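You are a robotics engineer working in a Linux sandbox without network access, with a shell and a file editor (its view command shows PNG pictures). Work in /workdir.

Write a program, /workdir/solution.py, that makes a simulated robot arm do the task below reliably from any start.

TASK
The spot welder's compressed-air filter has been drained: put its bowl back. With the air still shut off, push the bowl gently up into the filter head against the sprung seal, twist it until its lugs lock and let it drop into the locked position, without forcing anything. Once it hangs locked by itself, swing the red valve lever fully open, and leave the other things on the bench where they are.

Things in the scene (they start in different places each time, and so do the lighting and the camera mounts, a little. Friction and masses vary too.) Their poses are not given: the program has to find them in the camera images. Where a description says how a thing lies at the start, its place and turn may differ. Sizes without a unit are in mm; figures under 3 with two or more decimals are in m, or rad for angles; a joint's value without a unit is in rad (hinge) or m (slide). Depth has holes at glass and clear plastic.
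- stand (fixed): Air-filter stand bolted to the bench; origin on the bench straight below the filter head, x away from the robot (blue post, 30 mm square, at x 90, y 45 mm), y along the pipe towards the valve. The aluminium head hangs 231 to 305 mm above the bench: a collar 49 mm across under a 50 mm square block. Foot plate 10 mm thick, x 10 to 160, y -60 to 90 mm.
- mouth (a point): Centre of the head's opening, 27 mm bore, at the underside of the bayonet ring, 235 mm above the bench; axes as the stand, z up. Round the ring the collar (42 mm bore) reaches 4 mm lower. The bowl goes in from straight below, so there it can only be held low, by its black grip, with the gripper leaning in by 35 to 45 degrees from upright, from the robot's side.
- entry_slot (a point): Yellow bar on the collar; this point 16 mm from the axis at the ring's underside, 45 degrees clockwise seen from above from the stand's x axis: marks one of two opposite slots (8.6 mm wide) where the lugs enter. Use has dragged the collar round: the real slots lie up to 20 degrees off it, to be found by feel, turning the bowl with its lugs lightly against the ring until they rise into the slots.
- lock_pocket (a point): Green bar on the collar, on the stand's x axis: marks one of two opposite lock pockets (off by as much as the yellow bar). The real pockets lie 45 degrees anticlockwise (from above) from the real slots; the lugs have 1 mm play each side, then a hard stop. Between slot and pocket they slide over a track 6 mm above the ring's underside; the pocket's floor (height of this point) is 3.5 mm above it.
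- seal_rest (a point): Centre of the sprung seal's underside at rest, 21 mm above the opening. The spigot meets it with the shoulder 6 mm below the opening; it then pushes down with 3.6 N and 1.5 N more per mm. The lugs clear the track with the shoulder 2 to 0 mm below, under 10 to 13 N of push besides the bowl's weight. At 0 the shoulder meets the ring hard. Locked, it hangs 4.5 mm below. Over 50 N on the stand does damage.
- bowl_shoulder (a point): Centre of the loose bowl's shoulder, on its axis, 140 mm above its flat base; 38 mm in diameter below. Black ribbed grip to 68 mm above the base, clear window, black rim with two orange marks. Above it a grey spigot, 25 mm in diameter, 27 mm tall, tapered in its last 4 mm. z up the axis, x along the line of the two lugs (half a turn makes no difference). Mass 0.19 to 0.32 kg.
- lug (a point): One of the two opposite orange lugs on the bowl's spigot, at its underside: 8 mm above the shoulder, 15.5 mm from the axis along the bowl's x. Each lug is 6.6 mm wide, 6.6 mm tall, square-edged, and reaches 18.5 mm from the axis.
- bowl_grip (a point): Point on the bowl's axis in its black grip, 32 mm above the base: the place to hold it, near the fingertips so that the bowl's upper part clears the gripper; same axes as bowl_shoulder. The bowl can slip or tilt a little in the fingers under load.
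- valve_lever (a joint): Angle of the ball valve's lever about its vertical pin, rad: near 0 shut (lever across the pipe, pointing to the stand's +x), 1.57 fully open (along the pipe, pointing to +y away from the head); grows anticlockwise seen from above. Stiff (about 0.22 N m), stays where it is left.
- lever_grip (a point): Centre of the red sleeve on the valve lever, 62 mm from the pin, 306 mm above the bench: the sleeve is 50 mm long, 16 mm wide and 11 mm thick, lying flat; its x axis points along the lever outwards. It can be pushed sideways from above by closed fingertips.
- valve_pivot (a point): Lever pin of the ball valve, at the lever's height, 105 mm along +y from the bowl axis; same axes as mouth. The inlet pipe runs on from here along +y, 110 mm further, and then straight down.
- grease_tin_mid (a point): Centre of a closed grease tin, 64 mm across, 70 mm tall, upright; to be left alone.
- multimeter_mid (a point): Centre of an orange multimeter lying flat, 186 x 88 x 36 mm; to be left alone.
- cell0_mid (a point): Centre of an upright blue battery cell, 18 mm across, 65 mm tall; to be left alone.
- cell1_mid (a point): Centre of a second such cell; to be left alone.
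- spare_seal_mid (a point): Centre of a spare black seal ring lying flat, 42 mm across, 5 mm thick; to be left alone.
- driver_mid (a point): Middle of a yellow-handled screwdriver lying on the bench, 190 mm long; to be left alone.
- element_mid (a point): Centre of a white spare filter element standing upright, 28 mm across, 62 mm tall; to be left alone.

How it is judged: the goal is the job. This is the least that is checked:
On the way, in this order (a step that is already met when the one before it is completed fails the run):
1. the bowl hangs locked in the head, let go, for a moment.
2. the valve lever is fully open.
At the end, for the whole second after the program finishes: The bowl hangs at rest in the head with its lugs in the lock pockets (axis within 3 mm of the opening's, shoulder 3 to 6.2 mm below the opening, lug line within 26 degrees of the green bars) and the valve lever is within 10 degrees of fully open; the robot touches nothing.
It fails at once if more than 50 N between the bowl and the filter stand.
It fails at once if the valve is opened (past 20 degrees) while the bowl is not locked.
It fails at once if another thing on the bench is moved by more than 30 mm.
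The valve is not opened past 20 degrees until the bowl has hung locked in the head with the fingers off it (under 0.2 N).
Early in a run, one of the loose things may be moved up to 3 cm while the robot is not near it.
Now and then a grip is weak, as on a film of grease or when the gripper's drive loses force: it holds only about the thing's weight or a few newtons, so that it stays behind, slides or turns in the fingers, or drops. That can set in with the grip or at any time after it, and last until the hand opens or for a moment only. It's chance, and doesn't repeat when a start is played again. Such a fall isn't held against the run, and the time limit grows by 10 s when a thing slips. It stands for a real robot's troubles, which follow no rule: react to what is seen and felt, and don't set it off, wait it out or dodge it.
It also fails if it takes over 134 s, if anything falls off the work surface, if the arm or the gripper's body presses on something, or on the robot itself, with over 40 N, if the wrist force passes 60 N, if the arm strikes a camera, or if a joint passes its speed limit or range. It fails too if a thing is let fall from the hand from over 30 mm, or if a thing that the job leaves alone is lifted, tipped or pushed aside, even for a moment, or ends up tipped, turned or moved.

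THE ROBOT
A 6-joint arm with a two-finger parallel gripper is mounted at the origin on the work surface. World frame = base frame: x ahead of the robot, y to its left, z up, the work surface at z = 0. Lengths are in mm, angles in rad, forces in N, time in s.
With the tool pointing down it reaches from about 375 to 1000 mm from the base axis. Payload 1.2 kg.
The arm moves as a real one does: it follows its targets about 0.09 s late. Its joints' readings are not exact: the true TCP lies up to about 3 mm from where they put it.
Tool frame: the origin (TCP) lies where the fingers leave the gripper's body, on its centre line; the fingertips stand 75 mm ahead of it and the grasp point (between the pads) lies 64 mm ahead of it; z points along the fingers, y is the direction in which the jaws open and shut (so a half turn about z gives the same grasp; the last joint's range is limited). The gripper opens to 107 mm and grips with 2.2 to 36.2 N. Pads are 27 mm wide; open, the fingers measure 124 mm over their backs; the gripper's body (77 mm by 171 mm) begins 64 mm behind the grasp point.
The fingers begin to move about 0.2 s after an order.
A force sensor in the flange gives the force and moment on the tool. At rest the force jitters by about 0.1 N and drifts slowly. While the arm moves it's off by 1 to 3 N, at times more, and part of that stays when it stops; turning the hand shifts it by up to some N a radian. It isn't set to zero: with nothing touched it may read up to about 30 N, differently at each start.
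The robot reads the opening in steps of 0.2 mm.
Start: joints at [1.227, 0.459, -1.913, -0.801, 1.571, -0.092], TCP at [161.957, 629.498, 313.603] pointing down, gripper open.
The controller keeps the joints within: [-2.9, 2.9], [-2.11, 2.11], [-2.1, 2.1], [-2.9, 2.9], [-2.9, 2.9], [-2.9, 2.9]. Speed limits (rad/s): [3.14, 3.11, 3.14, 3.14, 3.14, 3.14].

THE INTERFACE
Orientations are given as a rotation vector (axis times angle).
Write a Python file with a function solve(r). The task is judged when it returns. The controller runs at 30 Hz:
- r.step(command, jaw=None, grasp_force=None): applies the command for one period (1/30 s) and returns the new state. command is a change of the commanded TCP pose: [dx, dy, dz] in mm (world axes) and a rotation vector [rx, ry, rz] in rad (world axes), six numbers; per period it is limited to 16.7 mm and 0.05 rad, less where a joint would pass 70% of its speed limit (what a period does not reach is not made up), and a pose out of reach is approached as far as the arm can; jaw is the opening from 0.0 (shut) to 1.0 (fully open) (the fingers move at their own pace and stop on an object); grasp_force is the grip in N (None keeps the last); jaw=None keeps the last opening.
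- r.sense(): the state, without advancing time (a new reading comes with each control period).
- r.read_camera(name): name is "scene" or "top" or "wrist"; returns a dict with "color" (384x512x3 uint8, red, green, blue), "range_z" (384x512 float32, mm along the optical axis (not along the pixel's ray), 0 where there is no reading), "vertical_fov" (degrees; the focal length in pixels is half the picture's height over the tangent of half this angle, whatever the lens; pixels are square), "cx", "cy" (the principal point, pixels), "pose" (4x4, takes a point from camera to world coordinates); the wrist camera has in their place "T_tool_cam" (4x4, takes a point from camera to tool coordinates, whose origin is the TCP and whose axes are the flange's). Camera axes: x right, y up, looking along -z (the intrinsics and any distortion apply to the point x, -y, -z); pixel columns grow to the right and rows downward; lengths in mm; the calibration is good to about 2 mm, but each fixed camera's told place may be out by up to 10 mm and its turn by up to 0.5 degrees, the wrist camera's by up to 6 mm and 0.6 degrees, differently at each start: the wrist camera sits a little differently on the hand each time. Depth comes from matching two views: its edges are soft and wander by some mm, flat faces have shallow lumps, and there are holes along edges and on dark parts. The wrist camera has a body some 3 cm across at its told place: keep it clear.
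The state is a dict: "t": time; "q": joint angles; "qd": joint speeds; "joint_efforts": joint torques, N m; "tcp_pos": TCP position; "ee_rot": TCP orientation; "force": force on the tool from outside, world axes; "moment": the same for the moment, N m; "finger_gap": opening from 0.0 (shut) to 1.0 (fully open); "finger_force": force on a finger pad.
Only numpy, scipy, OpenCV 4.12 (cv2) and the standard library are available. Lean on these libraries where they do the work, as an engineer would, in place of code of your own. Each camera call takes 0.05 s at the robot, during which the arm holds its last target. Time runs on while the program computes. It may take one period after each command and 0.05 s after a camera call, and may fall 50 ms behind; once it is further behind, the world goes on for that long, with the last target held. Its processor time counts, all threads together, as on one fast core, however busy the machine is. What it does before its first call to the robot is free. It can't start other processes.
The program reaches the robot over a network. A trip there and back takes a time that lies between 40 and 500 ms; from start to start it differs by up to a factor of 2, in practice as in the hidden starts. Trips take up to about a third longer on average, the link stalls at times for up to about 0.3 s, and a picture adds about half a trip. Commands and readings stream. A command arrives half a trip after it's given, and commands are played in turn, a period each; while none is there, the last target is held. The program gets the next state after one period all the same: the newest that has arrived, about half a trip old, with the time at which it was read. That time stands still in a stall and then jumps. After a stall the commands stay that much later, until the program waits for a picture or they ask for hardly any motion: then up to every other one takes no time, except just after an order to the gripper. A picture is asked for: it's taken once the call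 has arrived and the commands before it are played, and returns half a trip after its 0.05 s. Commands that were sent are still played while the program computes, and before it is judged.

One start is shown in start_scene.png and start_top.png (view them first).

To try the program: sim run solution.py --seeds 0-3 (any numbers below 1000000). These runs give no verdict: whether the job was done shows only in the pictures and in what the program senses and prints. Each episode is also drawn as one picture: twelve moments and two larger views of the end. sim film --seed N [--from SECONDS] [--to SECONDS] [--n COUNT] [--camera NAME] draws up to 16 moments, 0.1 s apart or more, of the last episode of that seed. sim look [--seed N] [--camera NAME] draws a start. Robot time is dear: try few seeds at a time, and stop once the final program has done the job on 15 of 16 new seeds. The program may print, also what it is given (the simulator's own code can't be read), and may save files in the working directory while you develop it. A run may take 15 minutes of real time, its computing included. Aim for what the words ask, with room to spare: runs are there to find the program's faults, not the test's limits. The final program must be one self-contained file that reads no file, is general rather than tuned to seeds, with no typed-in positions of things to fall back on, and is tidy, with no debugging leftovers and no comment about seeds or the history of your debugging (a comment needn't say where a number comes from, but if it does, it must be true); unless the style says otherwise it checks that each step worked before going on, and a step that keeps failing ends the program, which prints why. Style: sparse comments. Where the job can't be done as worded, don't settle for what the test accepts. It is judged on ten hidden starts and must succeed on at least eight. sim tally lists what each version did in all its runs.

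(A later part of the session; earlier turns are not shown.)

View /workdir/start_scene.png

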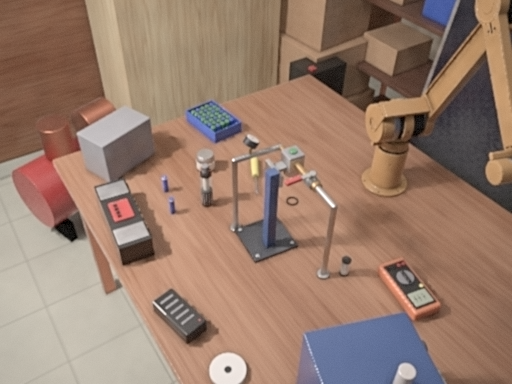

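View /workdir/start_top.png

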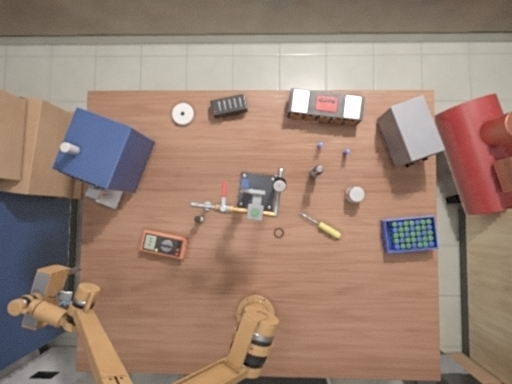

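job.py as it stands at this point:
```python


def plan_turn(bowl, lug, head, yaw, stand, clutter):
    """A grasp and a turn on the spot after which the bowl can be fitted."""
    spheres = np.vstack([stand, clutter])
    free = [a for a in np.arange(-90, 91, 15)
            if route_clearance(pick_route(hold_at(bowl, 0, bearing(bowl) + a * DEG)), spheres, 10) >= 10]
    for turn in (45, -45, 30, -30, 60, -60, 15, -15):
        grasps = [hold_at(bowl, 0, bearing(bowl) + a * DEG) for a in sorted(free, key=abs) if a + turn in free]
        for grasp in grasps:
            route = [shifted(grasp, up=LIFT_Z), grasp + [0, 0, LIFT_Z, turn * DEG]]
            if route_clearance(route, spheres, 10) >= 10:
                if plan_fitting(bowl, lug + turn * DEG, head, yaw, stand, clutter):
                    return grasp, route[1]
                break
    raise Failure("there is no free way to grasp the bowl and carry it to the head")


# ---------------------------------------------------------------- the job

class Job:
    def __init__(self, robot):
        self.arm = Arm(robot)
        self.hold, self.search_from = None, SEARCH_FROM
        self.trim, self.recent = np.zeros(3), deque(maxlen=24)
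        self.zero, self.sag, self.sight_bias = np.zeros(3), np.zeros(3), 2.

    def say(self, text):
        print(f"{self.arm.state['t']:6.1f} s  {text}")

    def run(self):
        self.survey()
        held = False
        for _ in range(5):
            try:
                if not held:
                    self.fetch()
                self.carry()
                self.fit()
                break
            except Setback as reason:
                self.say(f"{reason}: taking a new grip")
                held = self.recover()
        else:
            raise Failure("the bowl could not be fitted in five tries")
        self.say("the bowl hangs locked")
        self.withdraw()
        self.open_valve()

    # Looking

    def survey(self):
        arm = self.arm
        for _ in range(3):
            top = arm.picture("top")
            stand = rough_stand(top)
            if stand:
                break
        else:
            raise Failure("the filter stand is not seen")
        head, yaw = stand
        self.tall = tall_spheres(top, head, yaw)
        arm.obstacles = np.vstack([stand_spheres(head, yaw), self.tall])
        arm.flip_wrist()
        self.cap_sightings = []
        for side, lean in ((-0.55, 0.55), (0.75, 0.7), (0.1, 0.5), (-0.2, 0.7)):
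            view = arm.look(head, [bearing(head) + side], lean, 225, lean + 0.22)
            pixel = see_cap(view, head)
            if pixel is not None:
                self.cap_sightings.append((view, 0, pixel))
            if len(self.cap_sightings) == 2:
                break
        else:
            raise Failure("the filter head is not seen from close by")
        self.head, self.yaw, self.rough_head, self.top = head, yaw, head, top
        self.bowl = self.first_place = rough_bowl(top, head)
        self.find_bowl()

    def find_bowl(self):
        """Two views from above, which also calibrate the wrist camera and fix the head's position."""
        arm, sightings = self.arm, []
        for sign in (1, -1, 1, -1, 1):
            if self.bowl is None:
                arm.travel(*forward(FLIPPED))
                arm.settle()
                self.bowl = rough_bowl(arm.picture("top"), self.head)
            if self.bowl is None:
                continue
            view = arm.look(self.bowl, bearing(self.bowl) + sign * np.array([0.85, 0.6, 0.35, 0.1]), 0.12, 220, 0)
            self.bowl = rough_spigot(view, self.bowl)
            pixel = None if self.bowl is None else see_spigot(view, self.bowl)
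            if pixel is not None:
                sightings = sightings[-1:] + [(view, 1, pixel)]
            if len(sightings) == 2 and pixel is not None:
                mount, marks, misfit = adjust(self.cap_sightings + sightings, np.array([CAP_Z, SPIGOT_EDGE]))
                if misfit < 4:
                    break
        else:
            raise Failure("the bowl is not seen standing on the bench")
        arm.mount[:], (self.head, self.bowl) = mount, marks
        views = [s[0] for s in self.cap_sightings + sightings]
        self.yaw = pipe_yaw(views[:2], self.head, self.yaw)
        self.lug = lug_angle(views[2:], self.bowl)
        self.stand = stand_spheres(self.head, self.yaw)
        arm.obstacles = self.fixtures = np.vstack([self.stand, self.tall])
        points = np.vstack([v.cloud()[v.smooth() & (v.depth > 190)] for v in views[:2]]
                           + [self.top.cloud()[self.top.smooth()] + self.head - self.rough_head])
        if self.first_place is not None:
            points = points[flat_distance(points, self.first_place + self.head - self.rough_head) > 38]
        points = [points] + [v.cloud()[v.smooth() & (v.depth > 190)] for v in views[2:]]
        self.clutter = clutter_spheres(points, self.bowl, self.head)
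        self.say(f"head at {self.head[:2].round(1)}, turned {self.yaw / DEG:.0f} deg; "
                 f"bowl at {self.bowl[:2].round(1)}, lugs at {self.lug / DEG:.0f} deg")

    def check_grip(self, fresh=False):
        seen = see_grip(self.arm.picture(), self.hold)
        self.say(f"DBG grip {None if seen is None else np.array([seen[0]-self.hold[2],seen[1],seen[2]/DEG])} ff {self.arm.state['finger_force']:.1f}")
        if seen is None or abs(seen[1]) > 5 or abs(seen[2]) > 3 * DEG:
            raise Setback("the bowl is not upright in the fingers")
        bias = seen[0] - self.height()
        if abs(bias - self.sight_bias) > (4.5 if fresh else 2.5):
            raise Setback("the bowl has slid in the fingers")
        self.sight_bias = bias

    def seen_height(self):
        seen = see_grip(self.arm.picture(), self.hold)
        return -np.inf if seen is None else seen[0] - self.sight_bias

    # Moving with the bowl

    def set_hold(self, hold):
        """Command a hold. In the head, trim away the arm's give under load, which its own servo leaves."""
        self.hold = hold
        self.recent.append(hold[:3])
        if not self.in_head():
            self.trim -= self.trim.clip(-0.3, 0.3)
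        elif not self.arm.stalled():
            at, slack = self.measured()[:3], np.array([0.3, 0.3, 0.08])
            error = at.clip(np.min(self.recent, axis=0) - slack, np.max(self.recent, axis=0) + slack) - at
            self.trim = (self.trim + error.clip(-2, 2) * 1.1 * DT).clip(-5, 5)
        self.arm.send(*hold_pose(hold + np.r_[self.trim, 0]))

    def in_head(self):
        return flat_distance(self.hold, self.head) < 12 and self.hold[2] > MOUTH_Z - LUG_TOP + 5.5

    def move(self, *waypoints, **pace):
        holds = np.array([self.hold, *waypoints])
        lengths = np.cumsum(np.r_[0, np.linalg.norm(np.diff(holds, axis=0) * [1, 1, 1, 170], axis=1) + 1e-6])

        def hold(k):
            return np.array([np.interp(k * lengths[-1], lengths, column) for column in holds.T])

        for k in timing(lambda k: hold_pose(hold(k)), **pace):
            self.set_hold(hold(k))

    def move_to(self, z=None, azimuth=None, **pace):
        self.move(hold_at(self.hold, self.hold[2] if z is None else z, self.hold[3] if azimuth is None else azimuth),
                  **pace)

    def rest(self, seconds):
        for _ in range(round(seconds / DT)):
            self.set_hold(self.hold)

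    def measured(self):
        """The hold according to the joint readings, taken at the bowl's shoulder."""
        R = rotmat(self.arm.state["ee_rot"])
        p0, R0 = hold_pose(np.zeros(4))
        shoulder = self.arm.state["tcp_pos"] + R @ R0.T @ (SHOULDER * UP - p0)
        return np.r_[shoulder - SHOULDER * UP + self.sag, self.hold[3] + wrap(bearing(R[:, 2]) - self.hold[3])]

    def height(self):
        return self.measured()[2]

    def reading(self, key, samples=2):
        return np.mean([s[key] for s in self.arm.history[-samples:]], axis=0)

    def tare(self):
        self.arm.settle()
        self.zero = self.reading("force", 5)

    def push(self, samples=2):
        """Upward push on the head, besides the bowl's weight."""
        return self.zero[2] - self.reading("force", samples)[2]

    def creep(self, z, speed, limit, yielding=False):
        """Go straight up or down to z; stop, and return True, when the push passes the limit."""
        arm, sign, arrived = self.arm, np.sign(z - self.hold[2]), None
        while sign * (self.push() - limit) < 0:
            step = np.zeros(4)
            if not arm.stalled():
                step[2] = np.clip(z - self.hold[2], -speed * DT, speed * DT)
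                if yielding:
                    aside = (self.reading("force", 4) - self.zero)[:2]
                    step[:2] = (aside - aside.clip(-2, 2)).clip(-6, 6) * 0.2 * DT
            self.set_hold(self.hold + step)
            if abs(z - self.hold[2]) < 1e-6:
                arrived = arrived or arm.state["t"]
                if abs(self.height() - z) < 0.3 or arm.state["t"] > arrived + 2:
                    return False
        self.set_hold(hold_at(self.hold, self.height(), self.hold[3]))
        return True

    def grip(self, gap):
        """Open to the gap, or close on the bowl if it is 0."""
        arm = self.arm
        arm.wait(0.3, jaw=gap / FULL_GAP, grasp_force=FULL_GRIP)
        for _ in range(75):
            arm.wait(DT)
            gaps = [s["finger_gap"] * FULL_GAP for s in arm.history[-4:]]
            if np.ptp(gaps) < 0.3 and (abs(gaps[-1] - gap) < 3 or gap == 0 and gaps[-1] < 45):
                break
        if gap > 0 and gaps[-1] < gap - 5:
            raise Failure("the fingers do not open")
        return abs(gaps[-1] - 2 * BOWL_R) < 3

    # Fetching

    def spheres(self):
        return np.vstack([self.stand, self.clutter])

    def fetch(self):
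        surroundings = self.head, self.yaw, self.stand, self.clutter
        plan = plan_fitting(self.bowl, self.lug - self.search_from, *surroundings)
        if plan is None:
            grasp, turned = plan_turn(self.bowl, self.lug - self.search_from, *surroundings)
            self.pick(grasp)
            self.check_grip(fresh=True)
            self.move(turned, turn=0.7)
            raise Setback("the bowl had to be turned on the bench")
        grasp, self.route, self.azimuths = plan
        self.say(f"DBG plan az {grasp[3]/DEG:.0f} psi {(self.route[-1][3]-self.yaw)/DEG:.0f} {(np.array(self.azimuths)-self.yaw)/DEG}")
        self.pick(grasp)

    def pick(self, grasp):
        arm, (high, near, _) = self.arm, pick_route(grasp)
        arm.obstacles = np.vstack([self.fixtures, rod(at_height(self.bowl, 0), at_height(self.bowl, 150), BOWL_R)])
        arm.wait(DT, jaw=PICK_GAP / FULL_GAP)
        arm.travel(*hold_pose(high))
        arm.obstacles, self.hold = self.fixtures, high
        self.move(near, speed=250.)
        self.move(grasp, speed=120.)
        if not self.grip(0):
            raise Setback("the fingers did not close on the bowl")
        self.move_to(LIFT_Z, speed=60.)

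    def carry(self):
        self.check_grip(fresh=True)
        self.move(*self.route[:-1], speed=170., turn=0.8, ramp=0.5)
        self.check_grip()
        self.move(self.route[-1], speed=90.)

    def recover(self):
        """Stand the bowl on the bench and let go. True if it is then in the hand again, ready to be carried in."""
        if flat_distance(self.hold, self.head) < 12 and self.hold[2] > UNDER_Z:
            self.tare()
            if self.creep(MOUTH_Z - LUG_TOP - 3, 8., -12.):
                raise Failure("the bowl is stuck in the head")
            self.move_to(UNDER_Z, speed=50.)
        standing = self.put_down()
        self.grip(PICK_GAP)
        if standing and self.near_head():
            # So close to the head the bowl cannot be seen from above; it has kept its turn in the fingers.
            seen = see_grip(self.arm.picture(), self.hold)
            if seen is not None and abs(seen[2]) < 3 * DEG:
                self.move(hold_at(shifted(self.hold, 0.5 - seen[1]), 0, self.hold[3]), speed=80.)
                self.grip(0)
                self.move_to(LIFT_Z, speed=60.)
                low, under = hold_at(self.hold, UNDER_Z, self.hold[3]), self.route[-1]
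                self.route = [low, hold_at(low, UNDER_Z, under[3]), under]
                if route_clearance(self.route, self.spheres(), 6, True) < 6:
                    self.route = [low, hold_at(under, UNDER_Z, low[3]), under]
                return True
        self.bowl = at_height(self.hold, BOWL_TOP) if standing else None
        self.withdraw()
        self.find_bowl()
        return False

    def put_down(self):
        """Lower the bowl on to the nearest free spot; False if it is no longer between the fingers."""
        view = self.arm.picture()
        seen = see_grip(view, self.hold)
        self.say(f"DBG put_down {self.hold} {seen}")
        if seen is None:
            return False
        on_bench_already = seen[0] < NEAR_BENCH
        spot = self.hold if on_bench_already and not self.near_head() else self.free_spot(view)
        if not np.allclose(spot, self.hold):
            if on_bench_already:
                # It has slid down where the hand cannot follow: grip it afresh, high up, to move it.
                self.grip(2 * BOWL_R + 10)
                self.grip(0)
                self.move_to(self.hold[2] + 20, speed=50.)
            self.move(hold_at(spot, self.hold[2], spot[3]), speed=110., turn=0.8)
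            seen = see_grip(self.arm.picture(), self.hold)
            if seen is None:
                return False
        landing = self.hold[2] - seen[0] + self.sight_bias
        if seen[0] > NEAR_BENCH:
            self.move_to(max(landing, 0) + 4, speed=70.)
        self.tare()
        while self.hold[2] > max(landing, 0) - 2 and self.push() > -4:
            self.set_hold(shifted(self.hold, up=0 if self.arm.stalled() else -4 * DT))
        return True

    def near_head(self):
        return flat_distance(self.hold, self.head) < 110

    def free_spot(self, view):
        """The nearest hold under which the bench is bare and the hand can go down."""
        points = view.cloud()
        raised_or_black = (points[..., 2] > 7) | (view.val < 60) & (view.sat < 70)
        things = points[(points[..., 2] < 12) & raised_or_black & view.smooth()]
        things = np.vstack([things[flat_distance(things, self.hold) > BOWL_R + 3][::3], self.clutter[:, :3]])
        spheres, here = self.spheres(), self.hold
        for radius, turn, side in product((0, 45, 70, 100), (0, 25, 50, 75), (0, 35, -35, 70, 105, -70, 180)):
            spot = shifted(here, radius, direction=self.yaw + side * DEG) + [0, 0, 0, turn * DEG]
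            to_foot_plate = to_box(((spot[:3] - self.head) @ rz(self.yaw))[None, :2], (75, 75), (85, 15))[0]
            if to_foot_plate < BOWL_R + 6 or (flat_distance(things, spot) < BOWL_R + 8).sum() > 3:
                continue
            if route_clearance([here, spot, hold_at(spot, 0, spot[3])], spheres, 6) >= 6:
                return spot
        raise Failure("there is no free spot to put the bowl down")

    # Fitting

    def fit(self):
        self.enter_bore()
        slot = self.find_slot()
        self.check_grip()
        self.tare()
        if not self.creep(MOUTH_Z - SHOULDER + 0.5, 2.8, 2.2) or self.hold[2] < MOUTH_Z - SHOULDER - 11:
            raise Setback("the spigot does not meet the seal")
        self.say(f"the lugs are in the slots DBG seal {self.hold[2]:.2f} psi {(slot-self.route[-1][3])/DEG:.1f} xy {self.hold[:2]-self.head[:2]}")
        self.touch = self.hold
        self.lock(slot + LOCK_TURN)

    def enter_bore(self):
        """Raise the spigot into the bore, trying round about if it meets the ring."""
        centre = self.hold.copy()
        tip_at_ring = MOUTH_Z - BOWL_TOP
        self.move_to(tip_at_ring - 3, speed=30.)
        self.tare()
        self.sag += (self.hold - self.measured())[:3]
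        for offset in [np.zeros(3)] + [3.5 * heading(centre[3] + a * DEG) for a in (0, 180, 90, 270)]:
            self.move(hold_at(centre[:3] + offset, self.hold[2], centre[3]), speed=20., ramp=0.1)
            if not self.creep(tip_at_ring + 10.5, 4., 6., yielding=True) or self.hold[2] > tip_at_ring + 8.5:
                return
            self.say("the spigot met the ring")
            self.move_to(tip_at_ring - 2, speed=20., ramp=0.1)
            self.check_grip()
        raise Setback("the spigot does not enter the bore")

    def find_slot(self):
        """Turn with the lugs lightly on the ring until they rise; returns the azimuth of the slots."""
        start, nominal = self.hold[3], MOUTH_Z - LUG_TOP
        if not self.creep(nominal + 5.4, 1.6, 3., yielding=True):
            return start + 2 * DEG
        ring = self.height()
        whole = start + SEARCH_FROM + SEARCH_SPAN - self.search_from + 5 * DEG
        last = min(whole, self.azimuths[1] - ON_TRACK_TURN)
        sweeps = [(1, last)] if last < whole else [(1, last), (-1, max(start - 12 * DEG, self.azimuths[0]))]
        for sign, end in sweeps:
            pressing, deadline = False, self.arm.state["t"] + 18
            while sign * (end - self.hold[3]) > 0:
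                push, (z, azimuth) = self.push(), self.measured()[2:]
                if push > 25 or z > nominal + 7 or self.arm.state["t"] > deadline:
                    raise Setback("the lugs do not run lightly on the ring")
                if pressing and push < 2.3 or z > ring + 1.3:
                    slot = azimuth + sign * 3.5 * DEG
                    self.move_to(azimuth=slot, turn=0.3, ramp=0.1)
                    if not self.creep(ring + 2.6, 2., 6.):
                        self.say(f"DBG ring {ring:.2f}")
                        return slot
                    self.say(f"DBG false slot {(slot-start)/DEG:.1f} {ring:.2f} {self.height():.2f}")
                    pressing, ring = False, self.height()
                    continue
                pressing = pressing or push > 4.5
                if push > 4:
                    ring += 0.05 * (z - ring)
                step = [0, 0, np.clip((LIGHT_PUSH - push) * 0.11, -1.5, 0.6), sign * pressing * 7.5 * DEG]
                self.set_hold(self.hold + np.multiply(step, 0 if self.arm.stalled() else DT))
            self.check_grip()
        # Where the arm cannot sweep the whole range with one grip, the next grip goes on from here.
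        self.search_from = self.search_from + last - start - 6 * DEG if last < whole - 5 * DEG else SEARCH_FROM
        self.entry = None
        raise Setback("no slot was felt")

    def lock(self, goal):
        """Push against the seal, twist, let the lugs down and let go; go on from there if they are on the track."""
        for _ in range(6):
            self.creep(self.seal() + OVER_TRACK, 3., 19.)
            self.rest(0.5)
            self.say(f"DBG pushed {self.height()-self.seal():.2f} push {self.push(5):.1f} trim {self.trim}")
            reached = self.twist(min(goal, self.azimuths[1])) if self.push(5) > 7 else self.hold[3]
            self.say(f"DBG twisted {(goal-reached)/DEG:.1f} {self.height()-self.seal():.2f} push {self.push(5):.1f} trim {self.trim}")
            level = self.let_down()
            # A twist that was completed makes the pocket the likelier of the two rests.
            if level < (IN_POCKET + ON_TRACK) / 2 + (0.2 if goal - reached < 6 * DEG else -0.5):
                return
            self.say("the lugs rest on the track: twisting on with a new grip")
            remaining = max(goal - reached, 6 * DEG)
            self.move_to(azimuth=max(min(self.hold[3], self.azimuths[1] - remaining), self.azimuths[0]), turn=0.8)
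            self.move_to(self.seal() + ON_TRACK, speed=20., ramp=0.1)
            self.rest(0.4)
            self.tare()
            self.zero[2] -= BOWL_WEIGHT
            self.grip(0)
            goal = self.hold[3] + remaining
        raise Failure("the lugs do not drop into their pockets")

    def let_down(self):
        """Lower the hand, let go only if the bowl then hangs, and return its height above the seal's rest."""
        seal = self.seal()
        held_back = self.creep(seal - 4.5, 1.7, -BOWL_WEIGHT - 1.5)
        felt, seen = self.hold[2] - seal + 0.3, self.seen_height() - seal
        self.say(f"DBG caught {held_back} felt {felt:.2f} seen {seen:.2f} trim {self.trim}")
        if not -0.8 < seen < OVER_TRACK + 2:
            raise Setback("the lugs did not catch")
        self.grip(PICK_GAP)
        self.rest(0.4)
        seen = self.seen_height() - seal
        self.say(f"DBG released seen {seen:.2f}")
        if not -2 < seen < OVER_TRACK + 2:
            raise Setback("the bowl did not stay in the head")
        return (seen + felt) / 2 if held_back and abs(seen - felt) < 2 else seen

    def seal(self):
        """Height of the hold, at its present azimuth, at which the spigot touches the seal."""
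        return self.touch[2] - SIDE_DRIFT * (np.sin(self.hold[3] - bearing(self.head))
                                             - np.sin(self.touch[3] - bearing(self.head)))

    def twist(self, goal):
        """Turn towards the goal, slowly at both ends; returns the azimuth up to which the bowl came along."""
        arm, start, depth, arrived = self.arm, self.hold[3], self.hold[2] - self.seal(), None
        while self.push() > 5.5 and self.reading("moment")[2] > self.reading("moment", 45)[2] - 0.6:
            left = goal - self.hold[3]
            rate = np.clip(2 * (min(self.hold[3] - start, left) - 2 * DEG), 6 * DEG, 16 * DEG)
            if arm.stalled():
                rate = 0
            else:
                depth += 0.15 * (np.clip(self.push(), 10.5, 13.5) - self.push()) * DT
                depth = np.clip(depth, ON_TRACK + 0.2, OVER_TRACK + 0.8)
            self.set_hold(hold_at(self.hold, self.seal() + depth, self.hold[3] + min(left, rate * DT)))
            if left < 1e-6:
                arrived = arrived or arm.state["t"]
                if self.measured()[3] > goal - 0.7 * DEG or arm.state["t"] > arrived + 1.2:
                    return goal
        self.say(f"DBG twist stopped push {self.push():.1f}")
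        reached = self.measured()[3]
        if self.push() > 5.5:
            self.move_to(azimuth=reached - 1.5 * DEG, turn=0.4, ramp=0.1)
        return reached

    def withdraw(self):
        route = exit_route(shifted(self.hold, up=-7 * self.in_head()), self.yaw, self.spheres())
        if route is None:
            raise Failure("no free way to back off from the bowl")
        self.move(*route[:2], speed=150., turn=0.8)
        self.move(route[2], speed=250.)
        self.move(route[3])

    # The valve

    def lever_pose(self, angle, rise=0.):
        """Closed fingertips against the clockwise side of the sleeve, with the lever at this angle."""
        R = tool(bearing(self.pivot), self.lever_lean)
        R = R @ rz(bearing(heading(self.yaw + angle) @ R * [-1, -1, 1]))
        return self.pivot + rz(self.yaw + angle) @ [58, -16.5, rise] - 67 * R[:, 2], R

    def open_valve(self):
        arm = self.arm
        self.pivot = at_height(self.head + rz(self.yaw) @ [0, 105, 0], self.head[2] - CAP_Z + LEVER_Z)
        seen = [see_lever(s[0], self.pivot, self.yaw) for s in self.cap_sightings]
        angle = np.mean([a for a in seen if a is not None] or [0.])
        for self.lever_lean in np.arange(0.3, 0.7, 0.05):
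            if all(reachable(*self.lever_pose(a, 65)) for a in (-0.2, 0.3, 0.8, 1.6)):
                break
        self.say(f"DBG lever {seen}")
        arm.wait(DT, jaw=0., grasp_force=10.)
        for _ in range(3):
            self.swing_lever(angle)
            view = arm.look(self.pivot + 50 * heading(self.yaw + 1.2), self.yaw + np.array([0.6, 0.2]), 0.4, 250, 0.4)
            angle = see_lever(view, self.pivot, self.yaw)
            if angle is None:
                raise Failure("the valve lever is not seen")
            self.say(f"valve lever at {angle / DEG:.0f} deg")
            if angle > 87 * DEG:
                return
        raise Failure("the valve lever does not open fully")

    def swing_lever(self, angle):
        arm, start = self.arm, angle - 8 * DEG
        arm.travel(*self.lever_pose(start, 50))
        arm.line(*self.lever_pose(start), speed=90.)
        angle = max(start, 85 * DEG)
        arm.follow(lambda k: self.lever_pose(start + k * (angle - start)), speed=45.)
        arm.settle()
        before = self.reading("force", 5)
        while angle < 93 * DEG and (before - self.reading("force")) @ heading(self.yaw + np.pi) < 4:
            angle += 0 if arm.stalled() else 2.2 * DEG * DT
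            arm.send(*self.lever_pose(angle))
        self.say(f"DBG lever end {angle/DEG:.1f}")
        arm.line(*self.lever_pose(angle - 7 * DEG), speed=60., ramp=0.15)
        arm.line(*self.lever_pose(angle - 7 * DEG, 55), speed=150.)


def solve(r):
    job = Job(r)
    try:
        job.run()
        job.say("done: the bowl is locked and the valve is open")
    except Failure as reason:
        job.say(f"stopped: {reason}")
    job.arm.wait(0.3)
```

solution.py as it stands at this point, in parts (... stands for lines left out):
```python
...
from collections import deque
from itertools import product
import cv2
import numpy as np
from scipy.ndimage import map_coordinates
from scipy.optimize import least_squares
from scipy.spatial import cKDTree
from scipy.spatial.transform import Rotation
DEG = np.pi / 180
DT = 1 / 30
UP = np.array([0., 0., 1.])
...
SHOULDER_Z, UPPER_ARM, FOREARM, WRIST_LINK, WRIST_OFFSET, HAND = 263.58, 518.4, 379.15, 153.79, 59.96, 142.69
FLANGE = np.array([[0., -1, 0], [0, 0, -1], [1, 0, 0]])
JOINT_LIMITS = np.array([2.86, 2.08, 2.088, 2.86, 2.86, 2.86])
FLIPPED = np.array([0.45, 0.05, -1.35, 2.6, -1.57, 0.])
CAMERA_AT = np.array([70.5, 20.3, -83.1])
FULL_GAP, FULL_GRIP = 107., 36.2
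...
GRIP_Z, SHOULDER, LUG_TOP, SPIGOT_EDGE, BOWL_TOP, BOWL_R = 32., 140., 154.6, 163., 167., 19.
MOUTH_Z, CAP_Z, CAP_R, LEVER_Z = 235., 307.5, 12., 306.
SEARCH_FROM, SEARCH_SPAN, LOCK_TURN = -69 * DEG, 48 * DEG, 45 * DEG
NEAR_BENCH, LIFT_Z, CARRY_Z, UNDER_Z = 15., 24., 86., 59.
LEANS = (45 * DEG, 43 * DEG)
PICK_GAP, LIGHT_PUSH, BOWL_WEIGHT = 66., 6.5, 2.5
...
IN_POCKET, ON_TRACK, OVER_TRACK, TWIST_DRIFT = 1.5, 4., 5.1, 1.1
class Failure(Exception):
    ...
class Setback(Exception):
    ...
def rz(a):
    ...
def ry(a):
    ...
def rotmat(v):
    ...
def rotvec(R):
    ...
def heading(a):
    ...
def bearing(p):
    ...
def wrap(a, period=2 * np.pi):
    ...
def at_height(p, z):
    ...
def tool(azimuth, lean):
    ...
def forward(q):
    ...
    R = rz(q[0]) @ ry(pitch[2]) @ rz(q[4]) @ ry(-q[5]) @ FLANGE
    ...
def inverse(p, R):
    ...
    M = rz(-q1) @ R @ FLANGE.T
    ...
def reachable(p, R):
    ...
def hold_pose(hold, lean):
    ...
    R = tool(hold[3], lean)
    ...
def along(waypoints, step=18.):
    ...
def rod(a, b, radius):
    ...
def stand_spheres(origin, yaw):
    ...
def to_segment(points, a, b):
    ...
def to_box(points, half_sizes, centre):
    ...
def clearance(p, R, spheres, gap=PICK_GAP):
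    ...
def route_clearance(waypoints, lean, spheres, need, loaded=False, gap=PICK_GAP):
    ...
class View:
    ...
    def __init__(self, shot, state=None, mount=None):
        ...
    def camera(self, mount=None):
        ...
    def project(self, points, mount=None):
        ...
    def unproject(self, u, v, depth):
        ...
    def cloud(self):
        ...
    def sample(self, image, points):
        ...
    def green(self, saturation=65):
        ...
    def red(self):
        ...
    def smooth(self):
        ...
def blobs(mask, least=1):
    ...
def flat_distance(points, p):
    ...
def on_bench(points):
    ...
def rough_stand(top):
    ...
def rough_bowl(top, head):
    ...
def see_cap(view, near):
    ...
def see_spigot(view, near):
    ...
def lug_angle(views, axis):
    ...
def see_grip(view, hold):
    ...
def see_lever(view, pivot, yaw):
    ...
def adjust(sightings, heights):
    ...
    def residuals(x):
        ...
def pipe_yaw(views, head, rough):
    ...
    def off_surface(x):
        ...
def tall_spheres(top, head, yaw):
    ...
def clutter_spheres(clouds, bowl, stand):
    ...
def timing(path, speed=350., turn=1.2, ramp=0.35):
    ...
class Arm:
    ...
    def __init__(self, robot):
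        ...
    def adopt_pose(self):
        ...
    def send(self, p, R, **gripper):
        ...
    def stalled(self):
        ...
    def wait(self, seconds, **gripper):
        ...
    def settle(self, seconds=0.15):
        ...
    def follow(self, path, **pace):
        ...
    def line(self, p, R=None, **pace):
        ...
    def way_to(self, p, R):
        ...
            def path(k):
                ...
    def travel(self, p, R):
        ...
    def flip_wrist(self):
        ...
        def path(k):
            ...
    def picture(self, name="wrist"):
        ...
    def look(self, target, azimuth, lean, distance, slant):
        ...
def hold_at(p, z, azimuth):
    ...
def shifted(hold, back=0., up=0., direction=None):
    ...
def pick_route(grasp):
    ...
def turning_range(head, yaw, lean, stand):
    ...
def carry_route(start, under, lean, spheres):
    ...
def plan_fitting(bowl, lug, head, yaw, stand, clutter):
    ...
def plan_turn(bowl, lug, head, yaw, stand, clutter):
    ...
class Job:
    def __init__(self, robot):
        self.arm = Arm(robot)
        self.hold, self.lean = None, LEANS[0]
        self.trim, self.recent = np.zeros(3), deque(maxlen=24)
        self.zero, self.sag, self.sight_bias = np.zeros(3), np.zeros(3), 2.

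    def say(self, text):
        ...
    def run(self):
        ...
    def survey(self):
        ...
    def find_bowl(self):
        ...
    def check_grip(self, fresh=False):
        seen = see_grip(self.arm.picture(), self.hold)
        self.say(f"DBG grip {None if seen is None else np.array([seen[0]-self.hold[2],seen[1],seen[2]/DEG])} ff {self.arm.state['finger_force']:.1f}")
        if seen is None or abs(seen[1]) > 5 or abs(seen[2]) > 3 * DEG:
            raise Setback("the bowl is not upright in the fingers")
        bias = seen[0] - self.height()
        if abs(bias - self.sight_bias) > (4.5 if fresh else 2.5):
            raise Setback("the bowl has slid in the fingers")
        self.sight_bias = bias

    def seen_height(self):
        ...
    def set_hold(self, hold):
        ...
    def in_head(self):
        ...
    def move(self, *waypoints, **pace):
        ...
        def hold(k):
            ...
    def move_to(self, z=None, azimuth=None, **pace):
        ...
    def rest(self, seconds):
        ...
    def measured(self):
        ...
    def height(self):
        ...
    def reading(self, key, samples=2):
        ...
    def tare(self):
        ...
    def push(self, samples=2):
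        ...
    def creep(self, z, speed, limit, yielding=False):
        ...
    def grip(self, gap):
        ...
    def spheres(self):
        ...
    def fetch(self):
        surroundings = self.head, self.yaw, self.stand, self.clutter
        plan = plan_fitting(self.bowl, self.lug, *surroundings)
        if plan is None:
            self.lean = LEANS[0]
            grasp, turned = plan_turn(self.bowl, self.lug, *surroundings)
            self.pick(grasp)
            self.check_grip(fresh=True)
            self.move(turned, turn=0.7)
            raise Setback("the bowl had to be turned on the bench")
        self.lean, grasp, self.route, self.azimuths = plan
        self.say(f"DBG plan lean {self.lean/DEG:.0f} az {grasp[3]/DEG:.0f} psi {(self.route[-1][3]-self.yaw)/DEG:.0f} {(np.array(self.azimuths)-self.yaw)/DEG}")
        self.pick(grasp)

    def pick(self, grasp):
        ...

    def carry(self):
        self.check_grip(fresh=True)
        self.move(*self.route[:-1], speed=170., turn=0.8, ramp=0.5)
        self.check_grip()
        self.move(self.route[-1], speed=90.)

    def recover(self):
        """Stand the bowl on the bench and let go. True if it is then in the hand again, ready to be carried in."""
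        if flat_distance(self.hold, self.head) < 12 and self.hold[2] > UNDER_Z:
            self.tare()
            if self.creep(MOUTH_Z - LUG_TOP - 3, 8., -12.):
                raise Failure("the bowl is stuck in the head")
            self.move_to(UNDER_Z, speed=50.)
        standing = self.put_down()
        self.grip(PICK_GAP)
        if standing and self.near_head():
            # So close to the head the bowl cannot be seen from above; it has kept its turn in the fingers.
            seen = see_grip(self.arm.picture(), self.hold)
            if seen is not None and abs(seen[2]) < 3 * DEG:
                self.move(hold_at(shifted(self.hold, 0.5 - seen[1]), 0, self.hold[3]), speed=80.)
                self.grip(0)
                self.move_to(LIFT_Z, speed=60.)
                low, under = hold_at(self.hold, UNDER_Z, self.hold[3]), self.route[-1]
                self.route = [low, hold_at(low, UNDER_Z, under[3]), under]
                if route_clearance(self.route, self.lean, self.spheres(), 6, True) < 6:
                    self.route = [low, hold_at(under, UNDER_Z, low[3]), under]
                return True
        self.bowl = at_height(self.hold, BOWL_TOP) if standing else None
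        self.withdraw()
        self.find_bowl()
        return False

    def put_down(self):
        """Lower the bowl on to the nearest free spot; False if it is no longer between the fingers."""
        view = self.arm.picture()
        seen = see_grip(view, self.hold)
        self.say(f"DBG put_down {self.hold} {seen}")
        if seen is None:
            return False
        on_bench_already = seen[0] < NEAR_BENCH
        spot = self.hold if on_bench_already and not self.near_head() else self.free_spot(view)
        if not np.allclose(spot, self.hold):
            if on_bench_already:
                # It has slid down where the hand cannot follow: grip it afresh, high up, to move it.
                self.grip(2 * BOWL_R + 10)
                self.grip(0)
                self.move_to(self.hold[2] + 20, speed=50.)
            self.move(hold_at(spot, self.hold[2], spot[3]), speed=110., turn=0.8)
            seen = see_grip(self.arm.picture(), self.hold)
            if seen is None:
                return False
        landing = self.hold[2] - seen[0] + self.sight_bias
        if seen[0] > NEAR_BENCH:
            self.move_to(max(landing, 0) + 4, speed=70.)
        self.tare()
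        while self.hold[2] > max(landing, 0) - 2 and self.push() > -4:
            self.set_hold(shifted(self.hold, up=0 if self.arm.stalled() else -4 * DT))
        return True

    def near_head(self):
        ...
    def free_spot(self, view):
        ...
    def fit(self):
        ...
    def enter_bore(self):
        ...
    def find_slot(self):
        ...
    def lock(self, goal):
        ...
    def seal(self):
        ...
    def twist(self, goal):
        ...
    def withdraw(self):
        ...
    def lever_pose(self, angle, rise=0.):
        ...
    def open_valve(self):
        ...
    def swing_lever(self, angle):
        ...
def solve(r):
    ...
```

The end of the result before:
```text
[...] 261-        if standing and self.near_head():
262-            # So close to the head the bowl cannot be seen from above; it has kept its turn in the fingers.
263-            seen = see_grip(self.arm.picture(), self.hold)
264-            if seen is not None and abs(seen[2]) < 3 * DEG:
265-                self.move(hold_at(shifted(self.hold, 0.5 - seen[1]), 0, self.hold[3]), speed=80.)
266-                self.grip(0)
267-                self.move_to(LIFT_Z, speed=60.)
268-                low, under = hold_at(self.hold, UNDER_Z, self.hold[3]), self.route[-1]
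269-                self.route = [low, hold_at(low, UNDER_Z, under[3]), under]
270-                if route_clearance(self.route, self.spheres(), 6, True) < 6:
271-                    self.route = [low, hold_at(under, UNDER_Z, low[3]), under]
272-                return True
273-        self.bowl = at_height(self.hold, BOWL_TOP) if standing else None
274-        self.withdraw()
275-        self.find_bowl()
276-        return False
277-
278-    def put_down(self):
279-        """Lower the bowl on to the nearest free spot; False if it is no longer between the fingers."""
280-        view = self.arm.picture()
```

```bash
cd /workdir; python3 - <<'E'
s=open('job.py').read()
def rep(a,b,n=1):
    global s
    assert s.count(a)>=1,a
    s=s.replace(a,b)
a=s.index('    def recover');b=s.index('    def put_down')
s=s[:a]+'''    def recover(self):
        """Stand the bowl on the bench and let go. True if it is then in the hand again, ready to be carried in."""
        if flat_distance(self.hold, self.head) < 12 and self.hold[2] > UNDER_Z:
            if self.creep(min(MOUTH_Z - LUG_TOP - 3, self.hold[2] - 1), 8., -14.):
                raise Failure("the bowl is stuck in the head")
            self.move_to(UNDER_Z, speed=50.)
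        standing = self.put_down()
        self.grip(PICK_GAP)
        if standing and self.near_head() and self.regrip():
            return True
        self.bowl = at_height(self.hold, BOWL_TOP) if standing else None
        self.withdraw()
        self.find_bowl()
        return False

    def regrip(self):
        """So near the head the bowl cannot be seen from above; its lugs are taken to be as they were in the hand."""
        seen = see_grip(self.arm.picture(), self.hold)
        self.say(f"DBG regrip {seen}")
        if seen is None or abs(seen[2]) > 3 * DEG:
            return False
        grasp = hold_at(shifted(self.hold, self.offset_bias - seen[1]), 0,
                        self.hold[3] - self.search_from + self.gripped_for)
        low, under = shifted(grasp, up=UNDER_Z), self.route[-1]
        if route_clearance([self.hold, grasp, low], self.spheres(), 4) < 4:
            return False
        for via in (hold_at(low, UNDER_Z, under[3]), (low + under) / 2, hold_at(under, UNDER_Z, low[3])):
            if route_clearance([low, via, under], self.spheres(), 4, True) >= 4:
                self.move(grasp, speed=80., turn=0.8)
                self.grip(0)
                self.move_to(LIFT_Z, speed=60.)
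                self.route, self.gripped_for = [low, via, under], self.search_from
                return True
        return False

'''+s[b:]
rep("        self.entry = None\n","")
rep("        grasp, self.route, self.azimuths = plan\n","        grasp, self.route, self.azimuths = plan\n        self.gripped_for = self.search_from\n")
rep("        self.sight_bias = bias\n","        self.sight_bias, self.offset_bias = bias, np.clip(seen[1], -1, 1.5)\n")
rep("self.zero, self.sag, self.sight_bias = np.zeros(3), np.zeros(3), 2.","self.zero, self.sag = np.zeros(3), np.zeros(3)\n        self.sight_bias, self.offset_bias = 2., 0.5")
rep('''            level = self.let_down()
            # A twist that was completed makes the pocket the likelier of the two rests.
            if level < (IN_POCKET + ON_TRACK) / 2 + (0.2 if goal - reached < 6 * DEG else -0.5):''','''            completed = goal - reached < 5 * DEG
            level = self.let_down(pull=2. if completed else 6.)
            # After a full twist the pocket is the likelier of the two rests.
            if level < (IN_POCKET + ON_TRACK) / 2 + (0.2 if completed else -0.5):''')
rep("def let_down(self):","def let_down(self, pull):");rep("-BOWL_WEIGHT - 1.5)","-pull)")
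open('job.py','w').write(s)
E
cat core.py job.py > solution.py; cat > synth.py <<'E'
from solution import *
import time,collections,sys
rng=np.random.default_rng(int(sys.argv[1]));np.set_printoptions(precision=0,suppress=True);cnt=collections.Counter();T=[]
class FA(Arm):
    def __init__(s):s.p,s.R=forward(FLIPPED)
    def follow(s,path,**k):s.p,s.R=path(1.)
    def picture(s):return inverse(s.p,s.R)
for it in range(60):
    r=rng.uniform(420,650);be=rng.uniform(-8,19)*DEG;yaw=rng.uniform(-13,12)*DEG;h=r*heading(be)+CAP_Z*UP
    while 1:
        b=np.array([rng.uniform(385,620),rng.uniform(-480,-120),163]);l=(b-h)@rz(yaw)
        if -680<l[1]<-160:break
    lug=rng.uniform(-95,-5)*DEG;st=stand_spheres(h,yaw)
    while 1:
        t=np.array([rng.uniform(400,620),rng.uniform(-400,-100),0])
        if flat_distance(t,b)>95 and ((t-h)@rz(yaw))[1]<-140:break
    pts=np.array([[t[0]+x,t[1]+y,70] for x in range(-32,33,3) for y in range(-32,33,3) if x*x+y*y<1024],float)
    cl=clutter_spheres([pts],b,h);stage='look';d=f'r{r:.0f} be{be/DEG:.0f} yaw{yaw/DEG:.0f} bowl{b[:2]} loc{l[:2]} lug{lug/DEG:.0f} tin{(t-b)[:2]}'
    try:
        A=FA();A.obstacles=st
        for side,lean in((-.55,.55),(.75,.7)):A.look(h,[bearing(h)+side],lean,225,lean+.22)
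        for sg in(1,-1):A.look(b,bearing(b)+sg*np.array([.85,.6,.35,.1]),.12,220,0)
        stage='plan';t0=time.time();p=plan_fitting(b,lug-SEARCH_FROM,h,yaw,st,cl)
        if p is None:
            stage='turn';g,tu=plan_turn(b,lug-SEARCH_FROM,h,yaw,st,cl);cnt['turned']+=1;assert exit_route(hold_at(tu,0,tu[3]),yaw,np.vstack([st,cl])),'exit'
            p=plan_fitting(b,lug-SEARCH_FROM+tu[3]-g[3],h,yaw,st,cl)
        T.append(time.time()-t0);stage='pick';A.obstacles=np.vstack([st,rod(at_height(b,0),at_height(b,150),19)]);A.travel(*hold_pose(pick_route(p[0])[0]))
        ps=p[1][-1][3];cnt['narrow']+=p[2][1]-ps<62*DEG;cnt['regrasp']+=p[2][1]-ps<58*DEG
        for dz in(48,62,90):
            stage='exit';e=exit_route(hold_at(h,83,min(ps+dz*DEG,p[2][1])),yaw,np.vstack([st,cl]));assert e
            stage='lever';A.p,A.R=hold_pose(e[-1]);A.obstacles=st;j=Job.__new__(Job);j.yaw=yaw;j.pivot=at_height(h+rz(yaw)@[0,105,0],306)
            for j.lever_lean in np.arange(.3,.7,.05):
                if all(reachable(*j.lever_pose(a,65)) for a in(-.2,.3,.8,1.6)):break
            assert all(reachable(*j.lever_pose(a)) for a in(-.2,.3,.8,1.6))
            A.travel(*j.lever_pose(-.14,50));A.p,A.R=j.lever_pose(1.45,55);stage='leverlook'
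            A.look(j.pivot+50*heading(yaw+1.2),yaw+np.array([.6,.2]),.4,250,.4)
        cnt['ok']+=1
    except (Failure,AssertionError) as e:print(stage,e,d)
print(cnt,np.max(T).round(1))
E
for i in 1 2 3; do OMP_NUM_THREADS=1 python3 synth.py $i > s$i.txt 2>&1 & done; wait; cat s1.txt s2.txt s3.txt
```

```text
look no free place to look from r592 be4 yaw-8 bowl[ 598. -474.] loc[  77. -509.] lug-68 tin[ 22. 153.]
look no free place to look from r575 be7 yaw-9 bowl[ 609. -424.] loc[ 116. -486.] lug-49 tin[-177.  240.]
look no free place to look from r502 be18 yaw7 bowl[ 615. -409.] loc[  64. -573.] lug-52 tin[-130.  193.]
turn there is no free way to grasp the bowl and carry it to the head r478 be-5 yaw-1 bowl[ 535. -342.] loc[  65. -297.] lug-6 tin[-64. 104.]
look no free place to look from r492 be2 yaw1 bowl[ 603. -479.] loc[ 104. -496.] lug-80 tin[-44. 198.]
look no free place to look from r495 be18 yaw11 bowl[ 618. -465.] loc[  25. -630.] lug-21 tin[-12. 335.]
Counter({'ok': 54, 'narrow': np.int64(12), 'regrasp': np.int64(12), 'turned': 9}) 0.6
look no free place to look from r559 be-5 yaw-13 bowl[ 581. -444.] loc[ 109. -381.] lug-54 tin[-73. 230.]
look no free place to look from r561 be-0 yaw10 bowl[ 611. -459.] loc[ -28. -458.] lug-76 tin[-87. 290.]
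turn there is no free way to grasp the bowl and carry it to the head r455 be3 yaw1 bowl[ 611. -224.] loc[ 151. -248.] lug-29 tin[  3. -95.]
turn there is no free way to grasp the bowl and carry it to the head r644 be1 yaw4 bowl[ 557. -385.] loc[-112. -393.] lug-94 tin[-120.   31.]
turn there is no free way to grasp the bowl and carry it to the head r623 be8 yaw10 bowl[ 531. -147.] loc[-127. -220.] lug-49 tin[-130.  -23.]
turn there is no free way to grasp the bowl and carry it to the head r452 be17 yaw-12 bowl[ 551. -203.] loc[ 188. -307.] lug-46 tin[-130.   47.]
look no free place to look from r494 be-0 yaw4 bowl[ 613. -445.] loc[  86. -451.] lug-56 tin[-65. 128.]
turn there is no free way to grasp the bowl and carry it to the head r619 be-7 yaw-2 bowl[ 548. -292.] loc[ -61. -217.] lug-80 tin[-94.  69.]
Counter({'ok': 52, 'narrow': np.int64(14), 'regrasp': np.int64(11), 'turned': 4}) 0.8
turn there is no free way to grasp the bowl and carry it to the head r632 be-2 yaw8 bowl[ 532. -262.] loc[-132. -218.] lug-8 tin[-120.  -28.]
look no free place to look from r440 be-3 yaw-8 bowl[ 587. -434.] loc[ 201. -390.] lug-68 tin[ 26. 247.]
look no free place to look from r498 be-2 yaw0 bowl[ 605. -435.] loc[ 104. -419.] lug-58 tin[-194.  211.]
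look no free place to look from r522 be16 yaw1 bowl[ 612. -480.] loc[  97. -622.] lug-64 tin[-43. 285.]
turn there is no free way to grasp the bowl and carry it to the head r622 be18 yaw-10 bowl[ 412. -158.] loc[-118. -375.] lug-59 tin[  47. -127.]
turn there is no free way to grasp the bowl and carry it to the head r572 be-4 yaw-1 bowl[ 540. -221.] loc[ -28. -185.] lug-94 tin[-103.    5.]
look no free place to look from r518 be17 yaw-10 bowl[ 607. -464.] loc[ 218. -590.] lug-11 tin[-134.  282.]
look no free place to look from r450 be5 yaw-13 bowl[ 570. -453.] loc[ 229. -452.] lug-91 tin[ 42. 208.]
turn there is no free way to grasp the bowl and carry it to the head r491 be12 yaw0 bowl[ 569. -250.] loc[  88. -354.] lug-7 tin[-65. 106.]
Counter({'ok': 51, 'narrow': np.int64(6), 'turned': 4, 'regrasp': np.int64(4)}) 0.9
```

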